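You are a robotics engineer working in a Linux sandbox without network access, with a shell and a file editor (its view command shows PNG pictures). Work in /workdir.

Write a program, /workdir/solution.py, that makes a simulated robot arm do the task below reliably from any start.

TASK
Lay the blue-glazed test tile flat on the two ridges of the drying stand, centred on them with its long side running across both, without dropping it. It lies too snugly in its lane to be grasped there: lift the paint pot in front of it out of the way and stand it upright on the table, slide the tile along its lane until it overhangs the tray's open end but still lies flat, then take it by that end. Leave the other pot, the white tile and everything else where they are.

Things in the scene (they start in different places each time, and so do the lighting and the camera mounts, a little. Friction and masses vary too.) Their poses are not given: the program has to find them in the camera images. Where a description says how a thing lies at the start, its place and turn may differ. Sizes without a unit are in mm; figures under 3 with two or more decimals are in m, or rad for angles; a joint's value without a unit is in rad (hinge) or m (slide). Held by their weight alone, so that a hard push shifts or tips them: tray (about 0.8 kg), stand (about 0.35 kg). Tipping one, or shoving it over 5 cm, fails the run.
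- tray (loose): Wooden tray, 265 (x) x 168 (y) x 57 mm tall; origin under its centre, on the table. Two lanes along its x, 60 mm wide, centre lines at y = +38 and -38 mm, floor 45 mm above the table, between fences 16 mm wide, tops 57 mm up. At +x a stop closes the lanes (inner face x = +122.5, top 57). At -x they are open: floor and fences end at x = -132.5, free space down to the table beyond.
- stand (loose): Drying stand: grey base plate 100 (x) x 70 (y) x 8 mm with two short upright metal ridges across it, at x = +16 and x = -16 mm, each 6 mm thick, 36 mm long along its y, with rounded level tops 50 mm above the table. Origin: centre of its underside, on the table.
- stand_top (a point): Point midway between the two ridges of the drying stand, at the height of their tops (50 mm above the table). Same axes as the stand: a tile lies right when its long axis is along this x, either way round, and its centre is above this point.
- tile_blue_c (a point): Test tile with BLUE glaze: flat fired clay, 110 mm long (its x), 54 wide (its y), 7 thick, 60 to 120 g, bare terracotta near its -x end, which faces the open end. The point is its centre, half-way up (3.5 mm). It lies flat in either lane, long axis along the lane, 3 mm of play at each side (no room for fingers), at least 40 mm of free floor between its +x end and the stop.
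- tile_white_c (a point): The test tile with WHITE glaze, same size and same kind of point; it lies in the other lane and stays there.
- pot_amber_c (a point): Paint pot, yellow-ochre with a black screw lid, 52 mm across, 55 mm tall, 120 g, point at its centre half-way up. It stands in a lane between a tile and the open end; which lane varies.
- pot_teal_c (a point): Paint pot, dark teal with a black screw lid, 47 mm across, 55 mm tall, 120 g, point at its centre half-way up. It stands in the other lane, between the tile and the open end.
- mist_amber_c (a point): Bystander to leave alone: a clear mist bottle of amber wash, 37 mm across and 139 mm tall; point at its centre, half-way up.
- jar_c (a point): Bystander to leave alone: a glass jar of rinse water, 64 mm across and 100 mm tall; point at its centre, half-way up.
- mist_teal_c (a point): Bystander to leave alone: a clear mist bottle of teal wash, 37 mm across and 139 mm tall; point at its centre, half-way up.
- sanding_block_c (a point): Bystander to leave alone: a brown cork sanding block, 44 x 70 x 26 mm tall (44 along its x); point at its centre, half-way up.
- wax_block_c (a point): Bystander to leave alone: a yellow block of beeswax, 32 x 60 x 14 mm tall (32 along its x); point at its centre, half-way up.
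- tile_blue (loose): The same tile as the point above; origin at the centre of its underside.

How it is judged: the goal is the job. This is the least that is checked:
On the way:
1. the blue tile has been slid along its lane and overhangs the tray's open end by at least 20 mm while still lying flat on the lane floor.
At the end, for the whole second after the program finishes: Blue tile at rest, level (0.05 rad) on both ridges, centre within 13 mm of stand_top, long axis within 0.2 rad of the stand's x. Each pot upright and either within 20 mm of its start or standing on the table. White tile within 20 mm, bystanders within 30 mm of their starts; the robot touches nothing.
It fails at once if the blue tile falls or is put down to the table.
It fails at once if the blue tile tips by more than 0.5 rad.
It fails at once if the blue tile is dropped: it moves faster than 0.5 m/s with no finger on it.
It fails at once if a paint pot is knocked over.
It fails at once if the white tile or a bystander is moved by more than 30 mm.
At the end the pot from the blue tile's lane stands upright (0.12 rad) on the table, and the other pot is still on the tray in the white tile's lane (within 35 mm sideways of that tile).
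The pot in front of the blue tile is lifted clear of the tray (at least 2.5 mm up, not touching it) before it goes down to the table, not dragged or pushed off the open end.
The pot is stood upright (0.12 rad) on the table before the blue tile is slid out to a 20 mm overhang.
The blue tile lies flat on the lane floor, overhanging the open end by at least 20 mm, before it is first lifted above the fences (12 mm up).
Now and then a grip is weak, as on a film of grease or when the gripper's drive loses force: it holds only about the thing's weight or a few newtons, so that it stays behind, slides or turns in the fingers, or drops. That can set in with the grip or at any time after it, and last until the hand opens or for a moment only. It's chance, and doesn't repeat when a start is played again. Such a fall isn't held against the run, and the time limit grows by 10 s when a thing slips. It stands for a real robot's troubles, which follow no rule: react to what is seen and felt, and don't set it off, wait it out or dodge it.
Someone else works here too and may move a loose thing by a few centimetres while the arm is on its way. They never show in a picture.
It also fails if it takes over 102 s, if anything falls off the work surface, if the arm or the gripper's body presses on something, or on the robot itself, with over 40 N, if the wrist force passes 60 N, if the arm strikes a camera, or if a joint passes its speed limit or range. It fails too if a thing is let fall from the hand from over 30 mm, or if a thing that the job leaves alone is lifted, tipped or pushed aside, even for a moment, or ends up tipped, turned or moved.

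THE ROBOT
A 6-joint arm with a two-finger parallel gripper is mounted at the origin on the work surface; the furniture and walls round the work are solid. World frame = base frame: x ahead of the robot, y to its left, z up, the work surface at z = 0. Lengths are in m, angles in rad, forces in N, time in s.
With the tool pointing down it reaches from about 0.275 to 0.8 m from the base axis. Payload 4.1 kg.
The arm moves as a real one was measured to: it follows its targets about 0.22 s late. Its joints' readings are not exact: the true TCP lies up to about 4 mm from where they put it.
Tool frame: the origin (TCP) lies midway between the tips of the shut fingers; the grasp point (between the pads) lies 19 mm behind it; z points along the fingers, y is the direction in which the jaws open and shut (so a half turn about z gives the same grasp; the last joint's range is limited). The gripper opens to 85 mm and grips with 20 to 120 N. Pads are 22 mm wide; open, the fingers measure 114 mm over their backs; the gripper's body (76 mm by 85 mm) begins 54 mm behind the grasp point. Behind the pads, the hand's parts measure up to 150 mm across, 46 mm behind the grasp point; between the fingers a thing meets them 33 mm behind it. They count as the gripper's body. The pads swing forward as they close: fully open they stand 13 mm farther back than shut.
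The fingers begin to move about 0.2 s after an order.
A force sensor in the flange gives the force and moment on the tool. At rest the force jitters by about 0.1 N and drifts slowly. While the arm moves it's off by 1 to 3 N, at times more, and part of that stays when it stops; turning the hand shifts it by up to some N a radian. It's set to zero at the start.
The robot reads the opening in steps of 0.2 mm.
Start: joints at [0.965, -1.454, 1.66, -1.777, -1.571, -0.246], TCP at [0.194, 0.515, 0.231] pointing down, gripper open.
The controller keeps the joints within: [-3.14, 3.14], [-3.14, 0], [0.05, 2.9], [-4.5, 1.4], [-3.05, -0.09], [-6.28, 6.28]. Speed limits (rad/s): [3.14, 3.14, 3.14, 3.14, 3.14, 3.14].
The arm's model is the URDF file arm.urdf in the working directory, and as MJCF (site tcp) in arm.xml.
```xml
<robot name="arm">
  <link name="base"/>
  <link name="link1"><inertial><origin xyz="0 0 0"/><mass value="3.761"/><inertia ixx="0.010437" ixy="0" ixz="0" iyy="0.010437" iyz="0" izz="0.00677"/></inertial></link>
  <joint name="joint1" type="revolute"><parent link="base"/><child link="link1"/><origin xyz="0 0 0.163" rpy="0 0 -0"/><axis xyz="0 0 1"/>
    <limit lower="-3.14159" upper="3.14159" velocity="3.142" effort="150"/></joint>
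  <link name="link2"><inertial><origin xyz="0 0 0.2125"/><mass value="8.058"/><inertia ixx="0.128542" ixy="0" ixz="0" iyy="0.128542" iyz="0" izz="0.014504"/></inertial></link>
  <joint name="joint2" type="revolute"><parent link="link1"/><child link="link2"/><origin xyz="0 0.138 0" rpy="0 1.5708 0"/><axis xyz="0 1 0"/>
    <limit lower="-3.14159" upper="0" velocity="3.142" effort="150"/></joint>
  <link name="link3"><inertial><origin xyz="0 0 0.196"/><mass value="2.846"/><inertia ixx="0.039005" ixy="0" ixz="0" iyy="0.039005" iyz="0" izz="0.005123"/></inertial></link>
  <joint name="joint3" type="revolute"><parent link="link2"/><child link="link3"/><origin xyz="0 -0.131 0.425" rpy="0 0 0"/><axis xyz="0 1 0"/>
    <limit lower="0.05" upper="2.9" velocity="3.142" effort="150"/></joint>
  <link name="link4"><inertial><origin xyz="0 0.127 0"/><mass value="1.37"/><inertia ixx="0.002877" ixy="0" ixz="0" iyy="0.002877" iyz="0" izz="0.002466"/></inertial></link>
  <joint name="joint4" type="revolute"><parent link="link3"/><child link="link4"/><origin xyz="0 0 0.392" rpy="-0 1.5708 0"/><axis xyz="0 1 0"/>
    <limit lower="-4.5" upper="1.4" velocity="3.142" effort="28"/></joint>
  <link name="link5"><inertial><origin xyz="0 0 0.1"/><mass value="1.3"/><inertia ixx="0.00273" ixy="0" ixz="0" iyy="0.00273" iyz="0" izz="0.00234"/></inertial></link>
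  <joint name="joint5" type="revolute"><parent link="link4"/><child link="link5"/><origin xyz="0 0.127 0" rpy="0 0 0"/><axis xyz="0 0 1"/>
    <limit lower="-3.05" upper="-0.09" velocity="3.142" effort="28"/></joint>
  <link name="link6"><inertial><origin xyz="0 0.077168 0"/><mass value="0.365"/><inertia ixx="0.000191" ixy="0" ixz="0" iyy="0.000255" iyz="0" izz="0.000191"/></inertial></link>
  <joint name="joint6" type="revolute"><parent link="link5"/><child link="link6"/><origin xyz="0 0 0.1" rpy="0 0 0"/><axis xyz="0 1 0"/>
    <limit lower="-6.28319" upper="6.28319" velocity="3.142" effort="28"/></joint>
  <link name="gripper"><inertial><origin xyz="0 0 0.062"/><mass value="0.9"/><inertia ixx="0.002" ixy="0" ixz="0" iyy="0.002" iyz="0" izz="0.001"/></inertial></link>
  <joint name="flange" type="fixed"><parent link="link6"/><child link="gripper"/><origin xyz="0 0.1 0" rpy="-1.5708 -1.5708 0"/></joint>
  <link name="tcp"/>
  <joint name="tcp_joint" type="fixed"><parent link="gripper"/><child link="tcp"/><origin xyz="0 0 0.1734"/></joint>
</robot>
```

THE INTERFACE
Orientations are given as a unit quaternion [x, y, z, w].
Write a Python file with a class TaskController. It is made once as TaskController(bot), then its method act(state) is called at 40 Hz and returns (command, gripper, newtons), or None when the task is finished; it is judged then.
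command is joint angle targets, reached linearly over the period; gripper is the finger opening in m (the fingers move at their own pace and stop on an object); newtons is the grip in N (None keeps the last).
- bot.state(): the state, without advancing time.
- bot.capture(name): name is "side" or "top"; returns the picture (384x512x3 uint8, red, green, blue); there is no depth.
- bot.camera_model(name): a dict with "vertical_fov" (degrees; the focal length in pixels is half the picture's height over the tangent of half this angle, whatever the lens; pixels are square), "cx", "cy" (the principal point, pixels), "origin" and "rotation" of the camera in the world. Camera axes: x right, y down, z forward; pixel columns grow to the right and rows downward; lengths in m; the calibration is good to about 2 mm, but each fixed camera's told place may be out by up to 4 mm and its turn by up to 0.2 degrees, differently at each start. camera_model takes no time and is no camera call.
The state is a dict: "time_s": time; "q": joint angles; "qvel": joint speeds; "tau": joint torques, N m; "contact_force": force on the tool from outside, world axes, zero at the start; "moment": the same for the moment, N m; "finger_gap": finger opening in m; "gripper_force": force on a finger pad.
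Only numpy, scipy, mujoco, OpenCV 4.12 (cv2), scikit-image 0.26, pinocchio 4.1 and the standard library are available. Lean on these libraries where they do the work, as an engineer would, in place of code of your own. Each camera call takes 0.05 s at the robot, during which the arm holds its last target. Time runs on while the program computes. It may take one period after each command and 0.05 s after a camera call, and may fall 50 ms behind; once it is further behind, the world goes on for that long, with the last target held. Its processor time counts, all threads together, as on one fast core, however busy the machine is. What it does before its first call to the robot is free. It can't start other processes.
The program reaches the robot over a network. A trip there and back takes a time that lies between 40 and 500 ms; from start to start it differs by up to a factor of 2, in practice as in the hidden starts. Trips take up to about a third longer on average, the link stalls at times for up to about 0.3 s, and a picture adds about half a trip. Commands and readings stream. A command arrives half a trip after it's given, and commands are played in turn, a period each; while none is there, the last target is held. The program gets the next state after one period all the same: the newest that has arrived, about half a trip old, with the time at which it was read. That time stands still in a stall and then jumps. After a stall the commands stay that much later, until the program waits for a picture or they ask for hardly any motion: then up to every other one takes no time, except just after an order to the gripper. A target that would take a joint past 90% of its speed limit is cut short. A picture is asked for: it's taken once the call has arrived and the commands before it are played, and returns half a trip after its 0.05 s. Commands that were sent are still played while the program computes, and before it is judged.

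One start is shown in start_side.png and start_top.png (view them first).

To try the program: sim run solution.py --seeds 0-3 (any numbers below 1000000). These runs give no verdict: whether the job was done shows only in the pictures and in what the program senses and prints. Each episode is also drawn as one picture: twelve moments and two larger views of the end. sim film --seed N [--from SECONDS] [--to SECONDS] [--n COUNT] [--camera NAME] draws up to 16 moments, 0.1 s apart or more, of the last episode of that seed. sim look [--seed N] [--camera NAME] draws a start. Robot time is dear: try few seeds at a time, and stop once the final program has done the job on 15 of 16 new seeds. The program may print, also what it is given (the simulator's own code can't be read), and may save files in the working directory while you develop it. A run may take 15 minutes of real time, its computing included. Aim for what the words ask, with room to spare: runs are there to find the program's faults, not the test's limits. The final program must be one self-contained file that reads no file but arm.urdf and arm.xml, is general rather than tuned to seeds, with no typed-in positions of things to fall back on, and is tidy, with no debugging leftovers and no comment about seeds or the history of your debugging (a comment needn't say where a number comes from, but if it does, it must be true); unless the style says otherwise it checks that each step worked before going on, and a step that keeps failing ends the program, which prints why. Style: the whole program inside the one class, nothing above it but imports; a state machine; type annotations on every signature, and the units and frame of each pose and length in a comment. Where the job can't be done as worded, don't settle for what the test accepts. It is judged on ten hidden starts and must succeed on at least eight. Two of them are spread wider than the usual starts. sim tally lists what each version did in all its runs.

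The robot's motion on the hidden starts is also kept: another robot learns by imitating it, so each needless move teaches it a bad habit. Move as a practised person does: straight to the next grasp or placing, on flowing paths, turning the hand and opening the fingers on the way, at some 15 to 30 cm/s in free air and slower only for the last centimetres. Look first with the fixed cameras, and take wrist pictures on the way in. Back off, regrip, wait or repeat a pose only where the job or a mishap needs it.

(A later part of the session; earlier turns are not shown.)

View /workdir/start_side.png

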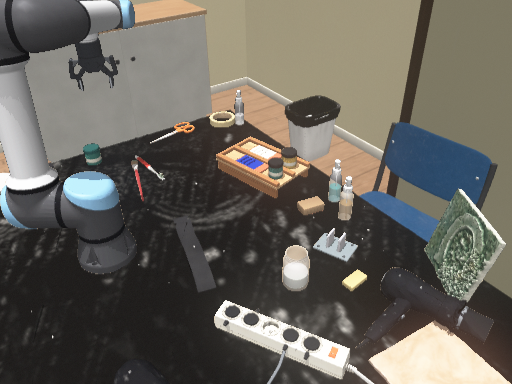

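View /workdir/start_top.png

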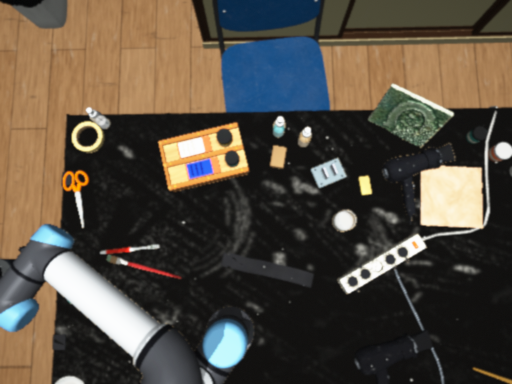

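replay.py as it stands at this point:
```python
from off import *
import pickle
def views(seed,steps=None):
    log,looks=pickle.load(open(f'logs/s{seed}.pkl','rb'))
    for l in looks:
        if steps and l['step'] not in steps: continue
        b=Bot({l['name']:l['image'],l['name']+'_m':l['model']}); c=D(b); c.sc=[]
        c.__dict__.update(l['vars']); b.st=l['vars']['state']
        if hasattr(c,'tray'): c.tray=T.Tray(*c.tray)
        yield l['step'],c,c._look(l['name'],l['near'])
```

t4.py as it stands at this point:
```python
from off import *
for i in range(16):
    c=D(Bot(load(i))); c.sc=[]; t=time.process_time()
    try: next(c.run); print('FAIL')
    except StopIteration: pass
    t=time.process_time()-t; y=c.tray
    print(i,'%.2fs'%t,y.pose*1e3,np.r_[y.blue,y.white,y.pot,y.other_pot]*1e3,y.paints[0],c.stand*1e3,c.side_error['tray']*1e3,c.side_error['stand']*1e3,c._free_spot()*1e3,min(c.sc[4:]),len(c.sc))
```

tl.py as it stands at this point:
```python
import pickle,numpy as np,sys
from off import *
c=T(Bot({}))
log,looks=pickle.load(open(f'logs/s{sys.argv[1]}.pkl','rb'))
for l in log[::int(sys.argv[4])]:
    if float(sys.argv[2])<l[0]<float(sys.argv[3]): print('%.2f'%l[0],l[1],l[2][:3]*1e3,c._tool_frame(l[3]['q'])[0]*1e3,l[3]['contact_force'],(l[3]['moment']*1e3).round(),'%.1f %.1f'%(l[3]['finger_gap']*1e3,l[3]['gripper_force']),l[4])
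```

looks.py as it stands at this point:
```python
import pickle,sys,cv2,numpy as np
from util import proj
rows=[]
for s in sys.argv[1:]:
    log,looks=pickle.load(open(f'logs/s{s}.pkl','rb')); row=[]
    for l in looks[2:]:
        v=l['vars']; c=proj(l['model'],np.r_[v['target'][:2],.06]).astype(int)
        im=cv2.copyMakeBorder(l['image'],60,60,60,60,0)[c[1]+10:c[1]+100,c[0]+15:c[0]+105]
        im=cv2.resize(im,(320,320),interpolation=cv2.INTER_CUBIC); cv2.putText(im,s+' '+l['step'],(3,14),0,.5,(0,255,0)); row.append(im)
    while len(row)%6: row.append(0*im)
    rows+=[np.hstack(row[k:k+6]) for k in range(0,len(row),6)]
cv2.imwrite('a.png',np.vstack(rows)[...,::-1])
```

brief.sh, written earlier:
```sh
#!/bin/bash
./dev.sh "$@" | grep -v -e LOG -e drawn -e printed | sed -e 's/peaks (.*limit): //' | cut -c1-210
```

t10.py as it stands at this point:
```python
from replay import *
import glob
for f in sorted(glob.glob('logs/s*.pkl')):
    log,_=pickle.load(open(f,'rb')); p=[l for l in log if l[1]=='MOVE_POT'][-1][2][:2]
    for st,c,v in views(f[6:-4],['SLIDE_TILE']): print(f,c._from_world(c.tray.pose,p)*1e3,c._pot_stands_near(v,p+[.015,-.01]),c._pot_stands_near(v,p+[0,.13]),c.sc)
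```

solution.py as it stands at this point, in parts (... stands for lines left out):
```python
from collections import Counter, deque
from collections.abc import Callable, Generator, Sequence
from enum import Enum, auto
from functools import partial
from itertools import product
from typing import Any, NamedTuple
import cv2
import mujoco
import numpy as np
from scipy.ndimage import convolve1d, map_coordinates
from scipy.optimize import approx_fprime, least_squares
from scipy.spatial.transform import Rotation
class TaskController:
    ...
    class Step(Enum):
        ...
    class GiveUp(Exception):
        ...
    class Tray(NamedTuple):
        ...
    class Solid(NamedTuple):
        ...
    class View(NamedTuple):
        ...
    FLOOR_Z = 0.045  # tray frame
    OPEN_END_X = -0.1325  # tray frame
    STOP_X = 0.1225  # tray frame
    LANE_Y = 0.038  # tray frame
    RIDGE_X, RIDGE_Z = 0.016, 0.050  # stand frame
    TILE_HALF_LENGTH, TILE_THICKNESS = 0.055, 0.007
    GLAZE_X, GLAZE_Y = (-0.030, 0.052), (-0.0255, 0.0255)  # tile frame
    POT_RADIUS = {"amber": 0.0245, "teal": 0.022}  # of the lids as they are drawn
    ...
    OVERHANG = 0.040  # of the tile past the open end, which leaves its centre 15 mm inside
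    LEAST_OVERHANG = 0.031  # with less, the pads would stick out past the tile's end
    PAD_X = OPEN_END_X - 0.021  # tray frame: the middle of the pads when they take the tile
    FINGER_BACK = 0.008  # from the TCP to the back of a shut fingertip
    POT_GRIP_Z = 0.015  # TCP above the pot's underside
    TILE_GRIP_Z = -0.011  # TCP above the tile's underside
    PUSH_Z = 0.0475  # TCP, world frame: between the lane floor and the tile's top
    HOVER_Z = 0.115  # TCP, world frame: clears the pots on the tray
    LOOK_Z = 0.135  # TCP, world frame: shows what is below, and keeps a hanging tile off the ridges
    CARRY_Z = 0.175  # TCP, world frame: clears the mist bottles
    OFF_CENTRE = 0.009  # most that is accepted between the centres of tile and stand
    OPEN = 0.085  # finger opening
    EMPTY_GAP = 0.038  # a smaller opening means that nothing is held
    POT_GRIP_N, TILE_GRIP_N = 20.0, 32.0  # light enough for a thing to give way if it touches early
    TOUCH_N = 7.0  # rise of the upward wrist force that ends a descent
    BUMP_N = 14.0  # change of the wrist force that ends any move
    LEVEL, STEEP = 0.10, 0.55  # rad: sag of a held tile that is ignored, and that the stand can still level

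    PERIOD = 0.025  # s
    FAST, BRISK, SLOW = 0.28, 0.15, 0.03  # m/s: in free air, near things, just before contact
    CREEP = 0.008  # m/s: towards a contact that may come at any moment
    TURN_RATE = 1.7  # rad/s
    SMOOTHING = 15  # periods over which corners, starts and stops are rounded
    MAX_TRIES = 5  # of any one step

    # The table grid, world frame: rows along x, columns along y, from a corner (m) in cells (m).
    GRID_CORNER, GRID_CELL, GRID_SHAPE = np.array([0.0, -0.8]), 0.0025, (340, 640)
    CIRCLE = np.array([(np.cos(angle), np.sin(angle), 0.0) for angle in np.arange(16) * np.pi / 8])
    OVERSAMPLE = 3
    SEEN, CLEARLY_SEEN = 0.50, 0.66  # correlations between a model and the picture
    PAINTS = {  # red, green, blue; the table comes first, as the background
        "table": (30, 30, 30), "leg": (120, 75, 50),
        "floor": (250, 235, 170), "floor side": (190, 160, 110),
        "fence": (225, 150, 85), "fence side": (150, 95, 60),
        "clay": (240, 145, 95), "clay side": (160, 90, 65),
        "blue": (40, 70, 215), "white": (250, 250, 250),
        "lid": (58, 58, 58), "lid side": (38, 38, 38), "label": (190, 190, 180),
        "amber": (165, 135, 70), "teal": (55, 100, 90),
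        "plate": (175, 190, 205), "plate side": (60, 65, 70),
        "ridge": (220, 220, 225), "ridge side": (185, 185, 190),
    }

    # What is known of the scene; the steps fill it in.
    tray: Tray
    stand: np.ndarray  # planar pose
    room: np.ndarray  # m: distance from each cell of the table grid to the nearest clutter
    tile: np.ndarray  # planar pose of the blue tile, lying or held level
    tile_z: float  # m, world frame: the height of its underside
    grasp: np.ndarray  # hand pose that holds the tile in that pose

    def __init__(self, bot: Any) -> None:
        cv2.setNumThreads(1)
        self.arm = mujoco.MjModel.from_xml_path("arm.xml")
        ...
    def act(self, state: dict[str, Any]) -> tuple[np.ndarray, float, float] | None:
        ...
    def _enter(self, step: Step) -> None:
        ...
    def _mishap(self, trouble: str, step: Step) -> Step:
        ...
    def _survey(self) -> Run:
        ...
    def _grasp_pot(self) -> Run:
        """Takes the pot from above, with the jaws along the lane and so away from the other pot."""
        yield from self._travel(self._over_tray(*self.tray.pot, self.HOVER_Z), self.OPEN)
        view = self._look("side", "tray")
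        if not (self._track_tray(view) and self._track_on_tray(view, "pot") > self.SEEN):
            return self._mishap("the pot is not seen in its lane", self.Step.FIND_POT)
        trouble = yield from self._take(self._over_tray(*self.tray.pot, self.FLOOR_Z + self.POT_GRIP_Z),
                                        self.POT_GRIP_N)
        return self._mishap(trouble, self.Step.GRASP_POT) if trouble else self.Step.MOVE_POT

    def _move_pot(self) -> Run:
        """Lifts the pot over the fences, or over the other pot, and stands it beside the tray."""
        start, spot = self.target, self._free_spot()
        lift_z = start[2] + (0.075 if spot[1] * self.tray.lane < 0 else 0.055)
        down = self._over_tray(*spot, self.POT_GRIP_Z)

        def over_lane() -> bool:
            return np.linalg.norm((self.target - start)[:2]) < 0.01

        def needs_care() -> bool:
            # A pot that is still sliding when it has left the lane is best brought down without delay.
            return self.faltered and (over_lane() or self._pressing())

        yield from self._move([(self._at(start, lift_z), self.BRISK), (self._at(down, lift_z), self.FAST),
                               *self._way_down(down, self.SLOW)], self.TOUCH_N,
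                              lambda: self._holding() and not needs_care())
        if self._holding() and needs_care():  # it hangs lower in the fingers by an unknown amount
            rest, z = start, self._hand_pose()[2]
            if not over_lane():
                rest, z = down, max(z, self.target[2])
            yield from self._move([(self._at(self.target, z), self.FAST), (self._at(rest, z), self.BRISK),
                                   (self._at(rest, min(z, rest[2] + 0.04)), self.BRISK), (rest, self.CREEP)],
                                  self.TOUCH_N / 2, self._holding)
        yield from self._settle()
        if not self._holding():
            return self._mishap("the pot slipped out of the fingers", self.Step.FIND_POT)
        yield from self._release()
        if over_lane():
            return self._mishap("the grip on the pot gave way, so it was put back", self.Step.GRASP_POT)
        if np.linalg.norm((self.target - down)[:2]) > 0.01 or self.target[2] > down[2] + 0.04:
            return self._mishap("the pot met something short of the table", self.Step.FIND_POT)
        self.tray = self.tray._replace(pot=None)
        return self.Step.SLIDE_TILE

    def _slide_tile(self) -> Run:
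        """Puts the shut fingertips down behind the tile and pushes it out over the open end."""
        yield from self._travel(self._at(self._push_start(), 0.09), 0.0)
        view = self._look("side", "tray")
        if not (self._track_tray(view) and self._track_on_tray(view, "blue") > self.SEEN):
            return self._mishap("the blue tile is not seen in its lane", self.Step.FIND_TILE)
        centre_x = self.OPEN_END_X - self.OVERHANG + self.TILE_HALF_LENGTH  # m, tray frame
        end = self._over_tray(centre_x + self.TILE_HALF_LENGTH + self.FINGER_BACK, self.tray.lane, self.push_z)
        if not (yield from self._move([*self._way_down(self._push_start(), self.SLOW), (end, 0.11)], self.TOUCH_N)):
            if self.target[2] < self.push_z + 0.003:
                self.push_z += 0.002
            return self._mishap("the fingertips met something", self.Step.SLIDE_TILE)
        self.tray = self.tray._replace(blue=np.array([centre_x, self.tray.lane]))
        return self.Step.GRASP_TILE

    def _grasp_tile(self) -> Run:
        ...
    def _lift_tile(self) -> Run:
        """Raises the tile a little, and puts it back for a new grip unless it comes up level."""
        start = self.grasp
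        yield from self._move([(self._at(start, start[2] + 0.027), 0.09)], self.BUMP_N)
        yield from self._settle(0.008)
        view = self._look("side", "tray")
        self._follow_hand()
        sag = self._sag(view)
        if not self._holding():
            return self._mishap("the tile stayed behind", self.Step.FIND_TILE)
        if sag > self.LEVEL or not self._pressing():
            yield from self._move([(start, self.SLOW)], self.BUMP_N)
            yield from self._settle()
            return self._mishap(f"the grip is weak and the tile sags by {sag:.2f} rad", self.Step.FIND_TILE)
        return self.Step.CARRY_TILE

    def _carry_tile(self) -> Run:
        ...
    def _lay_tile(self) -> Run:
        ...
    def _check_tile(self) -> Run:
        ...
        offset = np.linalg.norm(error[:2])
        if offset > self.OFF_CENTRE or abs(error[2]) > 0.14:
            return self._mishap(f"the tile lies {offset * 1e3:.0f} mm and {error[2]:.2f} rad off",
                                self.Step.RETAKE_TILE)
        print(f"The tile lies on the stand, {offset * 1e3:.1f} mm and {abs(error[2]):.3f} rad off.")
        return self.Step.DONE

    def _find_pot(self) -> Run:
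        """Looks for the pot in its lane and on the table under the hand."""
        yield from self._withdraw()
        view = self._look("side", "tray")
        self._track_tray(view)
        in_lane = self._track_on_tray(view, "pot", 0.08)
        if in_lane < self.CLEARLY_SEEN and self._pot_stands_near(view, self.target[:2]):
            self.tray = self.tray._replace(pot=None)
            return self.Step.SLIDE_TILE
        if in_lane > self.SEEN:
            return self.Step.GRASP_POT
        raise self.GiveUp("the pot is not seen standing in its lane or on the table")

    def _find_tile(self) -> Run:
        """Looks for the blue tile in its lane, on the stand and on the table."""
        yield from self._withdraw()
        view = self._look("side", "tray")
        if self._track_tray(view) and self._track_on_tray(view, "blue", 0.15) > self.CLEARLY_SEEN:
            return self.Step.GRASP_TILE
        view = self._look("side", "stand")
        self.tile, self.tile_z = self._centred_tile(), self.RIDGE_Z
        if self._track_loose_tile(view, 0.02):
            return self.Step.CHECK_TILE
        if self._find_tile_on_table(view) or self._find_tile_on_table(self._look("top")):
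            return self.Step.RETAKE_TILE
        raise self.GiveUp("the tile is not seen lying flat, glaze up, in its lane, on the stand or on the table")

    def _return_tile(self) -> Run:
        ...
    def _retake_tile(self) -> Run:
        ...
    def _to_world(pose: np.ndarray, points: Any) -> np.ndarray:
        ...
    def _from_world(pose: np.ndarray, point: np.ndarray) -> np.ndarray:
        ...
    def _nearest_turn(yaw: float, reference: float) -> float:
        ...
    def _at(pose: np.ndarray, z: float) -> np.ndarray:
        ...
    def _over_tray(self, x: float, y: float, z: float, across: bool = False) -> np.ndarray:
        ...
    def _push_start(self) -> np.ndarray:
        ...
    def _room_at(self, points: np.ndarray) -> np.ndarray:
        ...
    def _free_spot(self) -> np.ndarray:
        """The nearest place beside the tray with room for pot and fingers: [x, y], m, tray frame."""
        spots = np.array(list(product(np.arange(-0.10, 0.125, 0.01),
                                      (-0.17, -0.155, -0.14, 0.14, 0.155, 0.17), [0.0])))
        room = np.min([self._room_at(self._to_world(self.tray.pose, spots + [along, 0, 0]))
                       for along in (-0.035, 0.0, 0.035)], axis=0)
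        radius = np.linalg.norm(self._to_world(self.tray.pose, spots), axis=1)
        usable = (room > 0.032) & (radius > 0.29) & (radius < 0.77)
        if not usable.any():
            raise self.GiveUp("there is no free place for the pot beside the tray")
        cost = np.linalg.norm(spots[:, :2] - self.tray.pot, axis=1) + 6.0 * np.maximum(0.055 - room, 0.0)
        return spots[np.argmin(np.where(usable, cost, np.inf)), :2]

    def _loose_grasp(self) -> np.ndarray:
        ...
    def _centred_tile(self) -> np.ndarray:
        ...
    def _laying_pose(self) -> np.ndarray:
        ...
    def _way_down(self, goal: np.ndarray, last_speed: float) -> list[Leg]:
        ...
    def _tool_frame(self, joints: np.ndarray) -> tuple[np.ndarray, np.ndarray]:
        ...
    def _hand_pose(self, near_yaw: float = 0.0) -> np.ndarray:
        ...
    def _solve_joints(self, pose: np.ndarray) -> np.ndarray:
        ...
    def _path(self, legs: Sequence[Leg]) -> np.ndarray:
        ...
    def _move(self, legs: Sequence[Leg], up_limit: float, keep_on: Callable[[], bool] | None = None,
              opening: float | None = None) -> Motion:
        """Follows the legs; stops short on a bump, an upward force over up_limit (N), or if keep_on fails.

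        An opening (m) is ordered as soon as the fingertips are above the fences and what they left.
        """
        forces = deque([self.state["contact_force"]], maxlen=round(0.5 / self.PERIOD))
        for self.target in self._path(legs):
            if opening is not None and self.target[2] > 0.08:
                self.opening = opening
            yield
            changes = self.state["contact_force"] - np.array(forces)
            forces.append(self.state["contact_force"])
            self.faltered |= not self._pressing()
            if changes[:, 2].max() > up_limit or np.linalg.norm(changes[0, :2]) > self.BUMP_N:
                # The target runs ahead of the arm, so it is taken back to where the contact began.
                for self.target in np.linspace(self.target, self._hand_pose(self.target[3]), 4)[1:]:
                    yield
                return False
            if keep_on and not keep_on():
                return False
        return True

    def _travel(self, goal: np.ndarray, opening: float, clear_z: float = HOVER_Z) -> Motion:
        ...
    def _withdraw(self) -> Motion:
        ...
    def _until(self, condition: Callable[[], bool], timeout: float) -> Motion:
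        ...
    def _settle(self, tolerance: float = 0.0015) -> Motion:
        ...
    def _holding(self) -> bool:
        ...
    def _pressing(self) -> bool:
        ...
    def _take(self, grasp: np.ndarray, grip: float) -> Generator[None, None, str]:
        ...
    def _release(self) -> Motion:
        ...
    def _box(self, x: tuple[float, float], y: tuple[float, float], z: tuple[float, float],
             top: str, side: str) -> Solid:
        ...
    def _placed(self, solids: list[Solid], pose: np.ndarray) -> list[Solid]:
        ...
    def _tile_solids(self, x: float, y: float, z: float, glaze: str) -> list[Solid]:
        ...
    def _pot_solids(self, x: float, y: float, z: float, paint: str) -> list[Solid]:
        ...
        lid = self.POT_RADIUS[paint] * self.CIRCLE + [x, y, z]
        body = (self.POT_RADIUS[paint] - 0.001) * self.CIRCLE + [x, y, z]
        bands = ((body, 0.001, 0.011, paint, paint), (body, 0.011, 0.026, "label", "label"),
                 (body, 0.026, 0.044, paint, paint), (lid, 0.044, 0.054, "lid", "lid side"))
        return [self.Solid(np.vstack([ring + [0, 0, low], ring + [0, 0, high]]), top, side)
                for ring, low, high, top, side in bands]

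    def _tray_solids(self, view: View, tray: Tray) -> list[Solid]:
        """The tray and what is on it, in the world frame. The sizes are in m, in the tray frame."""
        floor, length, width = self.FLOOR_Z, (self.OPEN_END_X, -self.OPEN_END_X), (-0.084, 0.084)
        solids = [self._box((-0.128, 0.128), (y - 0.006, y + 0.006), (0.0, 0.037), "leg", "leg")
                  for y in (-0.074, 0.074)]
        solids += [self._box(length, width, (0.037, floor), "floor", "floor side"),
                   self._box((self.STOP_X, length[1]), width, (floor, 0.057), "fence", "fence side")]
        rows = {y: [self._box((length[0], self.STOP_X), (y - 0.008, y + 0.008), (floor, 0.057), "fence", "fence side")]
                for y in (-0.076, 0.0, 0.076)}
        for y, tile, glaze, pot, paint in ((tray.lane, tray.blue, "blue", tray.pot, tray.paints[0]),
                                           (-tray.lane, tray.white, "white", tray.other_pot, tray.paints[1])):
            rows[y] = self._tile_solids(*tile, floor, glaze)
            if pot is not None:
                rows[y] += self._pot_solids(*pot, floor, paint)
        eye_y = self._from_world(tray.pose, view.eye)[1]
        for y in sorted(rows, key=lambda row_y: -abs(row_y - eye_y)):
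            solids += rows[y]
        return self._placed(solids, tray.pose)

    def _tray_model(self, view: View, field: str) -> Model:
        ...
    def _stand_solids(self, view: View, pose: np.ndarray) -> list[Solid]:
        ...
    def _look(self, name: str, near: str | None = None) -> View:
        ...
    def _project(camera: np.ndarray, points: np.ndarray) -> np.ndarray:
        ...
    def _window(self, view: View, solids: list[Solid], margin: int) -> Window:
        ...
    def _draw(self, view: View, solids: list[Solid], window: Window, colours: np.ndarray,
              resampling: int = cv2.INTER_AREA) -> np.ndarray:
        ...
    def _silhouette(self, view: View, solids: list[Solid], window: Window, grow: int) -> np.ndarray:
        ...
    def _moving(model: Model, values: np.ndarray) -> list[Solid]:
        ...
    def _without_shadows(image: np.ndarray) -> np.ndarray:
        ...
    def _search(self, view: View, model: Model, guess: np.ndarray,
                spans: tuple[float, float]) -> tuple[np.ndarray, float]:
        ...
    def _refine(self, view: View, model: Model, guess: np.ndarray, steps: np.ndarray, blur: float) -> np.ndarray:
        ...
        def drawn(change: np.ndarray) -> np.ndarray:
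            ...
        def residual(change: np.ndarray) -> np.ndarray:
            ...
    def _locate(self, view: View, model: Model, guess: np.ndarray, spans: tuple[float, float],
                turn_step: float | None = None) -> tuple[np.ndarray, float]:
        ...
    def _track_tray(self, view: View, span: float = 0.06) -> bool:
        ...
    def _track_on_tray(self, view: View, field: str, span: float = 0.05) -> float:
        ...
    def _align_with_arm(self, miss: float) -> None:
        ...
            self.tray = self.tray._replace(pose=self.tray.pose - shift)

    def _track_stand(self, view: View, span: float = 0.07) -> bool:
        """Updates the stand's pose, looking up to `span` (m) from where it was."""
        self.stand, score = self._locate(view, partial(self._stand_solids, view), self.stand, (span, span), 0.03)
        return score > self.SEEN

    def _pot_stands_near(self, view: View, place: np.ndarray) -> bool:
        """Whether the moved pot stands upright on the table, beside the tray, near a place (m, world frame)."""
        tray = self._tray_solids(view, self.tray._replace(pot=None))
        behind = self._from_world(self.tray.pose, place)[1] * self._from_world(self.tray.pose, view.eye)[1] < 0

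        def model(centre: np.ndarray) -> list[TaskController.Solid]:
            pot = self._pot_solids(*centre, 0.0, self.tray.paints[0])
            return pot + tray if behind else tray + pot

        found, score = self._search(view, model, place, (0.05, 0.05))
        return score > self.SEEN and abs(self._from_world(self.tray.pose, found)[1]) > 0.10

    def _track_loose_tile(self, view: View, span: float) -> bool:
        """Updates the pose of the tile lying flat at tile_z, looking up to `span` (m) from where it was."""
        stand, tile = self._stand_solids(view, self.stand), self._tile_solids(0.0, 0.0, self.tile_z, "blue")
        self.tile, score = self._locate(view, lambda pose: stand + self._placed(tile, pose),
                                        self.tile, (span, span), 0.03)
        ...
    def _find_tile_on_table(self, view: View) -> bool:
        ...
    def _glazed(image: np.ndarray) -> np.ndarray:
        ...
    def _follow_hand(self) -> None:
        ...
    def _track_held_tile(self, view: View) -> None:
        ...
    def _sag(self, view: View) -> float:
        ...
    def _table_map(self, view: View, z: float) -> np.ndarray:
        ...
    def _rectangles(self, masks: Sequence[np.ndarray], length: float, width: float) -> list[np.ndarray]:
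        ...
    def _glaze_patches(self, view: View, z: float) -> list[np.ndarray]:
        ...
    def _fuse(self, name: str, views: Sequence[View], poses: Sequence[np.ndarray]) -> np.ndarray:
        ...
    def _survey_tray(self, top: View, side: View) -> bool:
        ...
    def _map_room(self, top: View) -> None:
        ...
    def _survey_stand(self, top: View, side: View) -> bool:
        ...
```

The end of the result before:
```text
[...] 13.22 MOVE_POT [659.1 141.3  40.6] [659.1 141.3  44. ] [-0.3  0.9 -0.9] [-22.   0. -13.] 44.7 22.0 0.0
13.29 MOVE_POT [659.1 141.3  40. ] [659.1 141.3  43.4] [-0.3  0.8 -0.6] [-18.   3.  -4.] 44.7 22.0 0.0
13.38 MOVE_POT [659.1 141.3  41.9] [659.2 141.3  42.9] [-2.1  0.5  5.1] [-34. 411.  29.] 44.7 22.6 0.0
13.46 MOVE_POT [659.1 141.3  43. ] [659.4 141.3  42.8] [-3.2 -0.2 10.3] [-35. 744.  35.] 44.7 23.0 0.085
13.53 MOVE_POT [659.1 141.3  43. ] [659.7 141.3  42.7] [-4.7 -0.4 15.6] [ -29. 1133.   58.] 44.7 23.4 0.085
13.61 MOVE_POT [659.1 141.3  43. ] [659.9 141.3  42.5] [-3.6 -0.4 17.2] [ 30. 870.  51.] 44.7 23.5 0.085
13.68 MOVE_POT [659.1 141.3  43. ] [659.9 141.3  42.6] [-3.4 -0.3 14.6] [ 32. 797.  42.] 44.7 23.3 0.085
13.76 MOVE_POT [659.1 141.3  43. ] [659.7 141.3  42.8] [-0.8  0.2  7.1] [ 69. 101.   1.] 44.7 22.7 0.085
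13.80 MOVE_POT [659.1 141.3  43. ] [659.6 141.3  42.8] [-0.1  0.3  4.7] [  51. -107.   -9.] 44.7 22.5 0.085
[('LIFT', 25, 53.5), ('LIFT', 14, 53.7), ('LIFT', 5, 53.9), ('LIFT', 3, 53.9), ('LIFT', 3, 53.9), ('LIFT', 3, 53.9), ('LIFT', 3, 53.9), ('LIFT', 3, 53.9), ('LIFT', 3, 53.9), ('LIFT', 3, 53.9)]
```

```bash
cd /workdir; python - <<'E'
s=open('solution.py').read()
def rep(a,b,n=1):
    global s
    assert s.count(a)==n,(a,s.count(a))
    s=s.replace(a,b)
i=s.index("    def _move_pot"); j=s.index("    def _slide_tile")
s=s[:i]+'''    def _move_pot(self) -> Run:
        """Lifts the pot over the fences, round the other pot, and stands it beside the tray."""
        start, spot = self.target, self._free_spot()
        lift_z, down = start[2] + 0.055, self._over_tray(*spot, self.POT_GRIP_Z)
        legs = [(self._at(start, lift_z), self.BRISK), (self._at(down, lift_z), self.FAST)]
        if spot[1] * self.tray.lane < 0:
            legs.insert(1, (self._over_tray(self.tray.other_pot[0] + 0.07, self.tray.lane / 2, lift_z), self.FAST))

        def over_lane() -> bool:
            return np.linalg.norm((self.target - start)[:2]) < 0.01

        def needs_care() -> bool:
            # A pot that is still sliding when it has left the lane is best brought down without delay.
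            return self.faltered and (over_lane() or self._pressing())

        path = self._path(legs + self._way_down(down, self.SLOW))
        yield from self._follow(path, self.TOUCH_N, lambda: self._holding() and not needs_care())
        if self._holding() and needs_care():  # it hangs lower in the fingers by an unknown amount
            rest, z = start if over_lane() else down, max(self._hand_pose()[2], self.target[2])
            yield from self._move([(self._at(self.target, z), self.FAST), (self._at(rest, z), self.BRISK),
                                   (self._at(rest, min(z, rest[2] + 0.04)), self.BRISK), (rest, self.CREEP)],
                                  self.TOUCH_N / 2, self._holding)
        yield from self._settle()
        if not self._holding():
            return self._mishap("the pot slipped out of the fingers", self.Step.FIND_POT)
        if over_lane():
            yield from self._release()
            return self._mishap("the grip on the pot gave way, so it was put back", self.Step.GRASP_POT)
        if np.linalg.norm((self.target - down)[:2]) > 0.01 or self.target[2] > down[2] + 0.04:
            raise self.GiveUp("the pot met something short of the table")
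        yield from self._release()
        self.pot_place = self.target[:2]
        return self.Step.SLIDE_TILE

'''+s[j:]
rep('''        path = self._path(legs + self._way_down(down, self.SLOW))
        yield from self._follow(path, self.TOUCH_N, lambda: self._holding() and not needs_care())
''','''        yield from self._move(legs + self._way_down(down, self.SLOW), self.TOUCH_N,
                              lambda: self._holding() and not needs_care())
''')
rep("        self.pot_place = self.target[:2]\n","        self.tray, self.pot_place = self.tray._replace(pot=None), self.target[:2]\n")
rep("    stand: np.ndarray  # planar pose\n","    stand: np.ndarray  # planar pose\n    pot_place: np.ndarray  # m, world frame: [x, y] where the pot came down on the table\n")
rep('''        centre_x = self.OPEN_END_X''','''        if self.tries[self.step] == 1 and self._pot_on_table(view, self.pot_place) < self.SEEN:
            raise self.GiveUp("the pot is not seen standing where it was put down")
        centre_x = self.OPEN_END_X''')
rep('''self._pot_stands_near(view, self.target[:2]):
            self.tray = self.tray._replace(pot=None)
''','''self._pot_on_table(view, self.target[:2]) > self.CLEARLY_SEEN:
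            self.tray = self.tray._replace(pot=None)
''')
rep('''    def _pot_stands_near(self, view: View, place: np.ndarray) -> bool:
        """Whether the moved pot stands upright on the table, beside the tray, near a place (m, world frame)."""
''','''    def _pot_on_table(self, view: View, place: np.ndarray) -> float:
        """Looks for the moved pot, upright on the table near a place (m, world frame). Returns the correlation."""
''')
rep('''        found, score = self._search(view, model, place, (0.05, 0.05))
        return score > self.SEEN and abs(self._from_world(self.tray.pose, found)[1]) > 0.10
''','''        self.pot_place, score = self._search(view, model, place, (0.06, 0.06))
        return score
''')
rep('''        cost = np.linalg.norm(spots''','''        usable &= (spots[:, 1] * self.tray.lane > 0) | (spots[:, 0] > self.tray.other_pot[0] + 0.06)
        cost = np.linalg.norm(spots''')
rep('''        if not usable.any():
            raise self.GiveUp("there is no free place for the pot beside the tray")
        usable &= (spots[:, 1] * self.tray.lane > 0) | (spots[:, 0] > self.tray.other_pot[0] + 0.06)
''','''        usable &= (spots[:, 1] * self.tray.lane > 0) | (spots[:, 0] > self.tray.other_pot[0] + 0.06)
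        if not usable.any():
            raise self.GiveUp("there is no free place for the pot beside the tray")
''')
rep("CREEP = 0.008","CREEP = 0.010")
rep('''        if sag > self.LEVEL or not self._pressing():
            yield from self._move([(start, self.SLOW)], self.BUMP_N)
            yield from self._settle()
            return self._mishap(f"the grip is weak and the tile sags by {sag:.2f} rad", self.Step.FIND_TILE)
''','''        if sag > self.LEVEL or self.faltered or not self._pressing():
            yield from self._move([(start, self.CREEP)], self.TOUCH_N + 2.0, self._holding)
            yield from self._settle()
            return self._mishap(f"the grip gave way (sag {sag:.2f} rad), so the tile was put back", self.Step.FIND_TILE)
''')
open('solution.py','w').write(s)
E
cat > t11.py <<'E'
from replay import *
import glob
for f in sorted(glob.glob('logs/s*.pkl')):
    r=[]
    for st,c,v in views(f[6:-4],['LAY_TILE','LIFT_TILE']):
        c._follow_hand(); p=c.tile.copy(); sag=c._sag(v); c._track_held_tile(v)
        if sag<.1: r.append((st[:4],(c._from_world(p,c.tile)*1e3).round(1).tolist()))
    print(f,r)
E
python t11.py; OMP_NUM_THREADS=1 python t4.py | awk -F'[][]' '{print $(NF-1)}' | tr '\n' '|'; ./brief.sh 13-14 fF.py | sed 's/tray.*stand/ /' | grep -v _TILE
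```

```text
logs/s0.pkl [('LIFT', [0.6, 2.9]), ('LAY_', [1.5, 0.1])]
logs/s1.pkl [('LIFT', [-4.8, 2.1]), ('LIFT', [-4.0, 2.3]), ('LAY_', [5.2, 2.8])]
logs/s11.pkl [('LIFT', [-1.8, 4.8]), ('LAY_', [5.6, 2.8])]
logs/s12.pkl [('LIFT', [2.5, 4.8]), ('LAY_', [7.4, 4.5]), ('LIFT', [-0.2, 4.1]), ('LAY_', [1.9, 4.7])]
logs/s13.pkl []
logs/s14.pkl [('LIFT', [-5.5, 5.0]), ('LAY_', [5.0, 0.8])]
logs/s2.pkl [('LIFT', [-0.9, 1.6]), ('LIFT', [-0.9, 2.4]), ('LAY_', [8.6, 3.3])]
logs/s3.pkl []
logs/s4.pkl [('LIFT', [-1.1, 5.0]), ('LAY_', [5.7, 4.4])]
logs/s5.pkl [('LIFT', [-1.0, 4.9]), ('LAY_', [6.4, 2.3])]
logs/s6.pkl [('LIFT', [-1.0, 2.7]), ('LAY_', [4.7, -2.5])]
logs/s7.pkl [('LIFT', [2.2, 5.0]), ('LAY_', [1.9, -1.7])]
logs/s9.pkl []
logs/s9a.pkl [('LIFT', [-4.2, 2.3]), ('LIFT', [-6.4, -2.0]), ('LAY_', [-0.4, -4.6])]
 -30. -140.| -80. -140.| -90. -140.|-90. 140.| -90. -140.|-90. 140.|-90. 140.|-80. 140.| -80. -140.|-20. 140.|-90. 140.| -20. -140.|-90. 140.|-20. 140.|  40. -140.|-90. 140.|seed 13: ran (16.61 s, 0.81 s of it while the program computed)
  {'wrist_N': 28.99, 'joint_speed': 0.19}
    0.3 SURVEY done:   [480.7, -279.2, 1192.3] -0.038 gap 85.4 F 0
    4.6 GRASP_POT done:   [480.7, -279.2, 1192.3] [0.86, 0.9] gap 49.2 F 20
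    7.8 s, MOVE_POT: the grip on the pot gave way, so it was put back.
    7.8 MOVE_POT done:   [480.7, -279.2, 1192.3] [] gap 53.7 F 0
    10.1 GRASP_POT done:   [480.7, -279.2, 1192.3] [0.86, 0.88] gap 49.2 F 21
    12.0 s, MOVE_POT: the pot slipped out of the fingers.
    12.0 MOVE_POT done:   [480.7, -279.2, 1192.3] [] gap 0.0 F 0
    13.0 FIND_POT done:   [480.7, -279.2, 1192.3] [0.61, 0.32, 0.38, 0.46, 0.5, 0.42, 0.36, 0.53, 0.26] gap 85.0 F 0
    14.4 s, GRASP_POT: the pot is not seen in its lane.
    14.4 GRASP_POT done:   [480.7, -279.2, 1192.3] [0.59, 0.3, 0.36, 0.45, 0.52, 0.45, 0.39, 0.43] gap 85.0 F 0
    Gave up in FIND_POT: the pot is not seen standing in its lane or on the table.
seed 14: ran (14.75 s, 0.58 s of it while the program computed)
  {'wrist_N': 28.16, 'joint_speed': 0.19}
    0.4 SURVEY done:   [479.4, -355.3, 1754.0] -0.038 gap 85.4 F 0
    5.4 GRASP_POT done:   [479.4, -355.3, 1754.0] [0.87, 0.78] gap 45.2 F 22
    8.9 s, MOVE_POT: the grip on the pot gave way, so it was put back.
    8.9 MOVE_POT done:   [479.4, -355.3, 1754.0] [] gap 50.7 F 0
    11.3 GRASP_POT done:   [479.4, -355.3, 1754.0] [0.87, 0.79] gap 44.9 F 20
    Gave up in MOVE_POT: the pot met something short of the table.
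2 run
```

```bash
cd /workdir; python tl.py 14 11.8 14 3 | cut -c1-135; python tl.py 13 10.8 11.8 3 | cut -c1-135; python looks.py 13; ls pics/film_*_14.png | tail -1
```

View /workdir/a.png

```text
11.82 MOVE_POT [590.5  15.  112.7] [583.8   3.   66.3] [ 0.1  0.3 -2.5] [-34.   8.  -5.] 44.9 20.6 0.0
11.89 MOVE_POT [598.8  30.1 114.7] [583.9   3.   72.9] [-0.1  0.9 -2.2] [-30.  -1.  -4.] 44.9 20.6 0.0
11.95 MOVE_POT [608.6  48.  115. ] [584.    3.   79.5] [-0.1  0.7 -2.1] [-53.   7.  -4.] 44.9 20.6 0.0
12.04 MOVE_POT [618.7  66.4 115. ] [584.7   3.9  90.9] [-0.9 -0.  -1.5] [-113.   43.    1.] 44.9 20.6 0.0
12.11 MOVE_POT [628.7  84.9 115. ] [586.3   6.7  98.6] [-1.  -0.8 -1.2] [-171.   76.   -8.] 44.9 20.6 0.0
12.16 MOVE_POT [638.8 103.2 115. ] [588.7  10.7 103.3] [-1.3 -0.5 -1.2] [-183.   80.   14.] 44.9 20.6 0.0
12.27 MOVE_POT [648.2 120.5 114.3] [597.1  25.7 110. ] [-0.8 -0.3 -0.8] [-122.   60.    6.] 44.9 20.6 0.0
12.34 MOVE_POT [655.3 133.4 110.9] [605.1  39.9 112.4] [-1.   0.2 -0.9] [-80.  30.   8.] 44.9 20.6 0.0
12.41 MOVE_POT [658.7 139.6 103.4] [613.1  54.2 113.7] [-1.3 -0.3 -1.4] [-56.  39.  -5.] 45.6 3.2 0.0
12.49 MOVE_POT [659.3 140.8  96.7] [623.7  73.2 114.5] [-1.9 -0.1 -4.3] [-13. 238.   9.] 44.9 19.0 0.0
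12.54 MOVE_POT [637.7  99.6 108.7] [630.1  84.9 114.6] [ 0.1 -0.5 -1.5] [-2. -9.  6.] 44.7 21.0 0.0
12.63 MOVE_POT [626.8  79.  114.5] [641.2 105.3 113.9] [-0.4  0.9 -0. ] [ 75. -74.   5.] 44.7 21.0 0.0
12.72 MOVE_POT [626.8  79.  114.5] [649.2 120.3 110.7] [ 0.4  1.5 -0.8] [137. -93.   1.] 44.7 21.0 0.0
12.79 MOVE_POT [626.8  79.  114.5] [653.5 129.1 105.7] [ 1.4  4.2 -1.7] [ 465. -296.    4.] 44.7 21.0 0.0
12.87 MOVE_POT [626.8  79.  114.5] [650.5 124.4 104.3] [ 1.9  5.1 -3. ] [ 451. -183.  -15.] 44.7 21.0 0.0
12.94 MOVE_POT [626.8  79.  114.5] [642.6 107.8 107.7] [-1.  -0.1 -0.9] [-205.   54.    1.] 44.7 21.0 0.0
13.01 MOVE_POT [626.8  79.  114.5] [636.8  96.2 110.6] [-0.9  0.5 -1.5] [-238.   94.  -17.] 44.7 21.0 0.0
13.08 MOVE_POT [626.8  79.  114.5] [632.4  88.2 112.5] [-0.5  0.3 -1.6] [-167.   72.   -9.] 44.7 21.0 0.0
13.17 MOVE_POT [626.8  79.  114.5] [629.6  83.5 113.5] [-0.   0.9 -1.3] [-101.   44.  -10.] 44.7 21.0 0.0
13.23 MOVE_POT [626.8  79.  114.5] [628.4  81.5 114. ] [-0.1  0.8 -1.4] [-68.  11. -13.] 44.7 21.0 0.0
13.32 MOVE_POT [626.8  79.  114.5] [627.5  80.2 114.2] [-0.6  0.8 -1.2] [-50.  17.   5.] 44.7 21.0 0.0
10.88 MOVE_POT [570.8 237.6 115. ] [582.8 178.2 101.1] [ 2.8  0.7 -0.7] [-182.  -26.  -72.] 49.2 20.9 0.0
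10.88 MOVE_POT [556.5 246.5 115. ] [582.7 179.  101.9] [ 2.6  0.9 -0.8] [-188.  -25.  -79.] 49.2 20.9 0.0
11.02 MOVE_POT [537.3 250.6 115. ] [581.  199.3 110.3] [ 2.9  1.7 -1.4] [-79. -71. -64.] 49.2 20.9 0.0
11.08 MOVE_POT [516.5 253.3 115. ] [578.8 211.5 112.3] [ 2.7  3.2 -0.5] [ 48. -59. -67.] 49.2 20.9 0.0
11.17 MOVE_POT [495.7 256.  115. ] [573.8 224.7 113.6] [ 4.1  1.7 -0.5] [  46. -134.  -56.] 50.3 0.0 0.0
11.24 MOVE_POT [474.9 258.6 115. ] [564.8 234.7 114.3] [4.4 2.7 0.2] [  57. -130.  -75.] 50.5 0.0 0.0
11.32 MOVE_POT [454.3 261.3 114.8] [551.4 242.3 114.7] [4.  2.6 0.3] [  50. -121.  -55.] 43.2 0.0 0.0
11.38 MOVE_POT [447.8 262.1 114.6] [536.8 247.3 115. ] [ 4.3  2.1 -0.2] [ 32. -68. -78.] 33.4 0.0 0.0
11.47 MOVE_POT [447.8 262.1 114.6] [516.3 252.1 115.3] [3.5 2.6 0.8] [  6. -16. -76.] 20.9 0.0 0.0
11.53 MOVE_POT [447.8 262.1 114.6] [498.9 255.2 115.5] [3.2 2.4 0.1] [  5. -19. -84.] 10.9 0.0 0.0
11.62 MOVE_POT [447.8 262.1 114.6] [477.8 258.5 115.5] [ 1.7  2.  -0.4] [ 27. 204. -77.] 0.4 0.0 0.0
11.62 MOVE_POT [447.8 262.1 114.6] [476.  258.8 115.5] [ 1.6  2.  -0.4] [ 35. 205. -62.] 0.2 0.0 0.0
11.77 MOVE_POT [447.8 262.1 114.6] [456.9 261.2 115.1] [ 2.3  2.4 -0. ] [ -2. 106. -71.] 0.0 0.0 0.0
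pics/film_63_14.png
```

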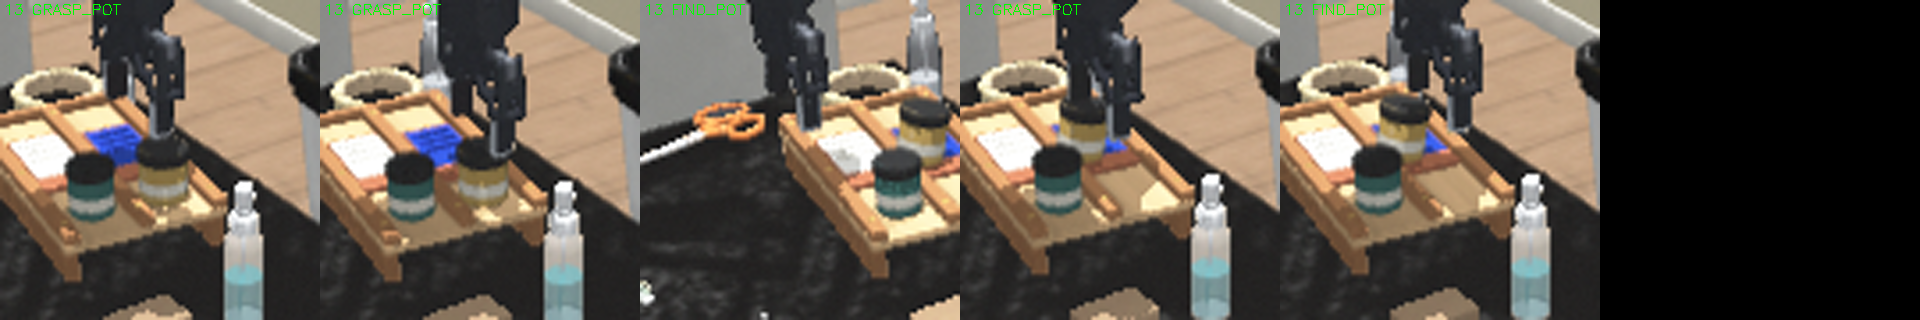

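```bash
cd /workdir; python - <<'E'
s=open('solution.py').read()
def rep(a,b,n=1):
    global s
    assert s.count(a)==n,(a,s.count(a))
    s=s.replace(a,b)
rep('''            changes = self.state["contact_force"] - np.array(forces)
''','''            change = self.state["contact_force"] - np.median(forces, axis=0)
''')
rep("changes[:, 2].max() > up_limit or np.linalg.norm(changes[0, :2])","change[2] > up_limit or np.linalg.norm(change[:2])")
rep('''        yield from self._move(legs + self._way_down''','''        def near_table() -> bool:
            return np.linalg.norm((self.target - down)[:2]) < 0.01 and self.target[2] < down[2] + 0.04

        yield from self._move(legs + self._way_down''')
rep('''        if self._holding() and needs_care():  # it hangs lower in the fingers by an unknown amount
''','''        if self._holding() and (needs_care() or not near_table()):  # it may hang lower in the fingers
''')
rep("if np.linalg.norm((self.target - down)[:2]) > 0.01 or self.target[2] > down[2] + 0.04:","if not near_table():")
rep('''        trouble = yield from self._take(self._over_tray(*self.tray.pot, self.FLOOR_Z + self.POT_GRIP_Z),
                                        self.POT_GRIP_N)
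''','''        grasp = self._over_tray(*self.tray.pot, self._pot_z(self.tray.pot, self.tray.blue) + self.POT_GRIP_Z)
        trouble = yield from self._take(grasp, self.POT_GRIP_N)
''')
rep("self._pot_solids(*pot, floor, paint)","self._pot_solids(*pot, self._pot_z(pot, tile), paint)")
rep('''    def _tray_solids(self''','''    def _pot_z(self, pot: np.ndarray, tile: np.ndarray) -> float:
        """Height (m) of a pot's underside on the tray, given its place and the tile's (m, tray frame)."""
        return self.FLOOR_Z + self.TILE_THICKNESS * (abs(pot[0] - tile[0]) < self.TILE_HALF_LENGTH + 0.01)

    def _tray_solids(self''')
i=s.index("    def _find_pot"); j=s.index("    def _find_tile(self)")
s=s[:i]+'''    def _find_pot(self) -> Run:
        """Looks for the pot standing in its lane, on the tiles or on the table under the hand."""
        yield from self._withdraw()
        view = self._look("side", "tray")
        self._track_tray(view)
        model = self._tray_model(view, "pot")
        place, score = max(self._search(view, model, np.array([-0.09, self.tray.lane]), (0.04, 0.006)),
                           self._search(view, model, np.array([self.tray.blue[0], 0.0]), (0.056, 0.06)),
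                           key=lambda match: match[1])
        if self._pot_on_table(view, self.target[:2]) > max(score, self.CLEARLY_SEEN):
            self.tray = self.tray._replace(pot=None)
            return self.Step.SLIDE_TILE
        if score < self.SEEN:
            raise self.GiveUp("the pot is not seen standing on the tray or on the table")
        self.tray = self.tray._replace(pot=place)
        return self.Step.GRASP_POT

'''+s[j:]
rep('''        yield from self._travel(self._over_tray(*self.tray.pot, self.HOVER_Z), self.OPEN)''','''        yield from self._travel(self._over_tray(*self.tray.pot, self.HOVER_Z), self.OPEN)''')
rep('''        if spot[1] * self.tray.lane < 0:
            legs.insert''','''        if spot[1] * self.tray.lane < 0 and self.tray.pot[0] < self.tray.other_pot[0] + 0.06:
            legs.insert''')
open('solution.py','w').write(s)
E
python - <<'E'
import pickle,glob,numpy as np
for f in sorted(glob.glob('logs/s*.pkl')):
    log,_=pickle.load(open(f,'rb')); F=np.array([l[3]['contact_force'] for l in log]); R={}
    for i in range(21,len(log)):
        if log[i][2][2]>.09 and log[i-20][2][2]>.07:
            d=F[i]-np.median(F[i-20:i],0); R.setdefault(0,[]).append((d[2],np.linalg.norm(d[:2])))
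    print(f[5:-4],np.max(R[0],0).round(1),end=' ')
E
echo; ./brief.sh 13-14 fF.py | sed 's/tray.*stand/ /' | grep -v _TILE
```

```text
s0 [2.  3.6] s1 [1.9 2.3] s11 [1.5 2.1] s12 [2.6 2.2] s13 [2.  2.5] s14 [1.7 7.1] s2 [2.4 2.3] s3 [2. 2.] s4 [2.2 2.7] s5 [2.5 2.4] s6 [9.2 2.7] s7 [3.7 2.4] s9 [2.2 2.3] s9a [2.  2.4] 
seed 13: ran (31.22 s, 0.57 s of it while the program computed)
  {'wrist_N': 31.7, 'joint_speed': 0.6}
    0.3 SURVEY done:   [480.7, -279.2, 1192.3] -0.038 gap 85.4 F 0
    4.6 GRASP_POT done:   [480.7, -279.2, 1192.3] [0.86, 0.9] gap 49.2 F 21
    8.2 s, MOVE_POT: the grip on the pot gave way, so it was put back.
    8.2 MOVE_POT done:   [480.7, -279.2, 1192.3] [] gap 52.6 F 0
    10.4 GRASP_POT done:   [480.7, -279.2, 1192.3] [0.86, 0.88] gap 49.2 F 21
    15.1 MOVE_POT done:   [480.7, -279.2, 1192.3] [] gap 53.7 F 0
    The tile lies on the stand, 2.5 mm and 0.008 rad off.
seed 14: ran (36.5 s, 0.84 s of it while the program computed)
  {'wrist_N': 28.2, 'joint_speed': 0.47}
    0.4 SURVEY done:   [479.4, -355.3, 1754.0] -0.038 gap 85.4 F 0
    5.4 GRASP_POT done:   [479.4, -355.3, 1754.0] [0.87, 0.78] gap 45.2 F 22
    8.9 s, MOVE_POT: the grip on the pot gave way, so it was put back.
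    8.9 MOVE_POT done:   [479.4, -355.3, 1754.0] [] gap 50.7 F 0
    11.3 GRASP_POT done:   [479.4, -355.3, 1754.0] [0.87, 0.79] gap 44.9 F 20
    15.6 MOVE_POT done:   [479.4, -355.3, 1754.0] [] gap 53.0 F 0
    The tile lies on the stand, 2.6 mm and 0.032 rad off.
2 run
```

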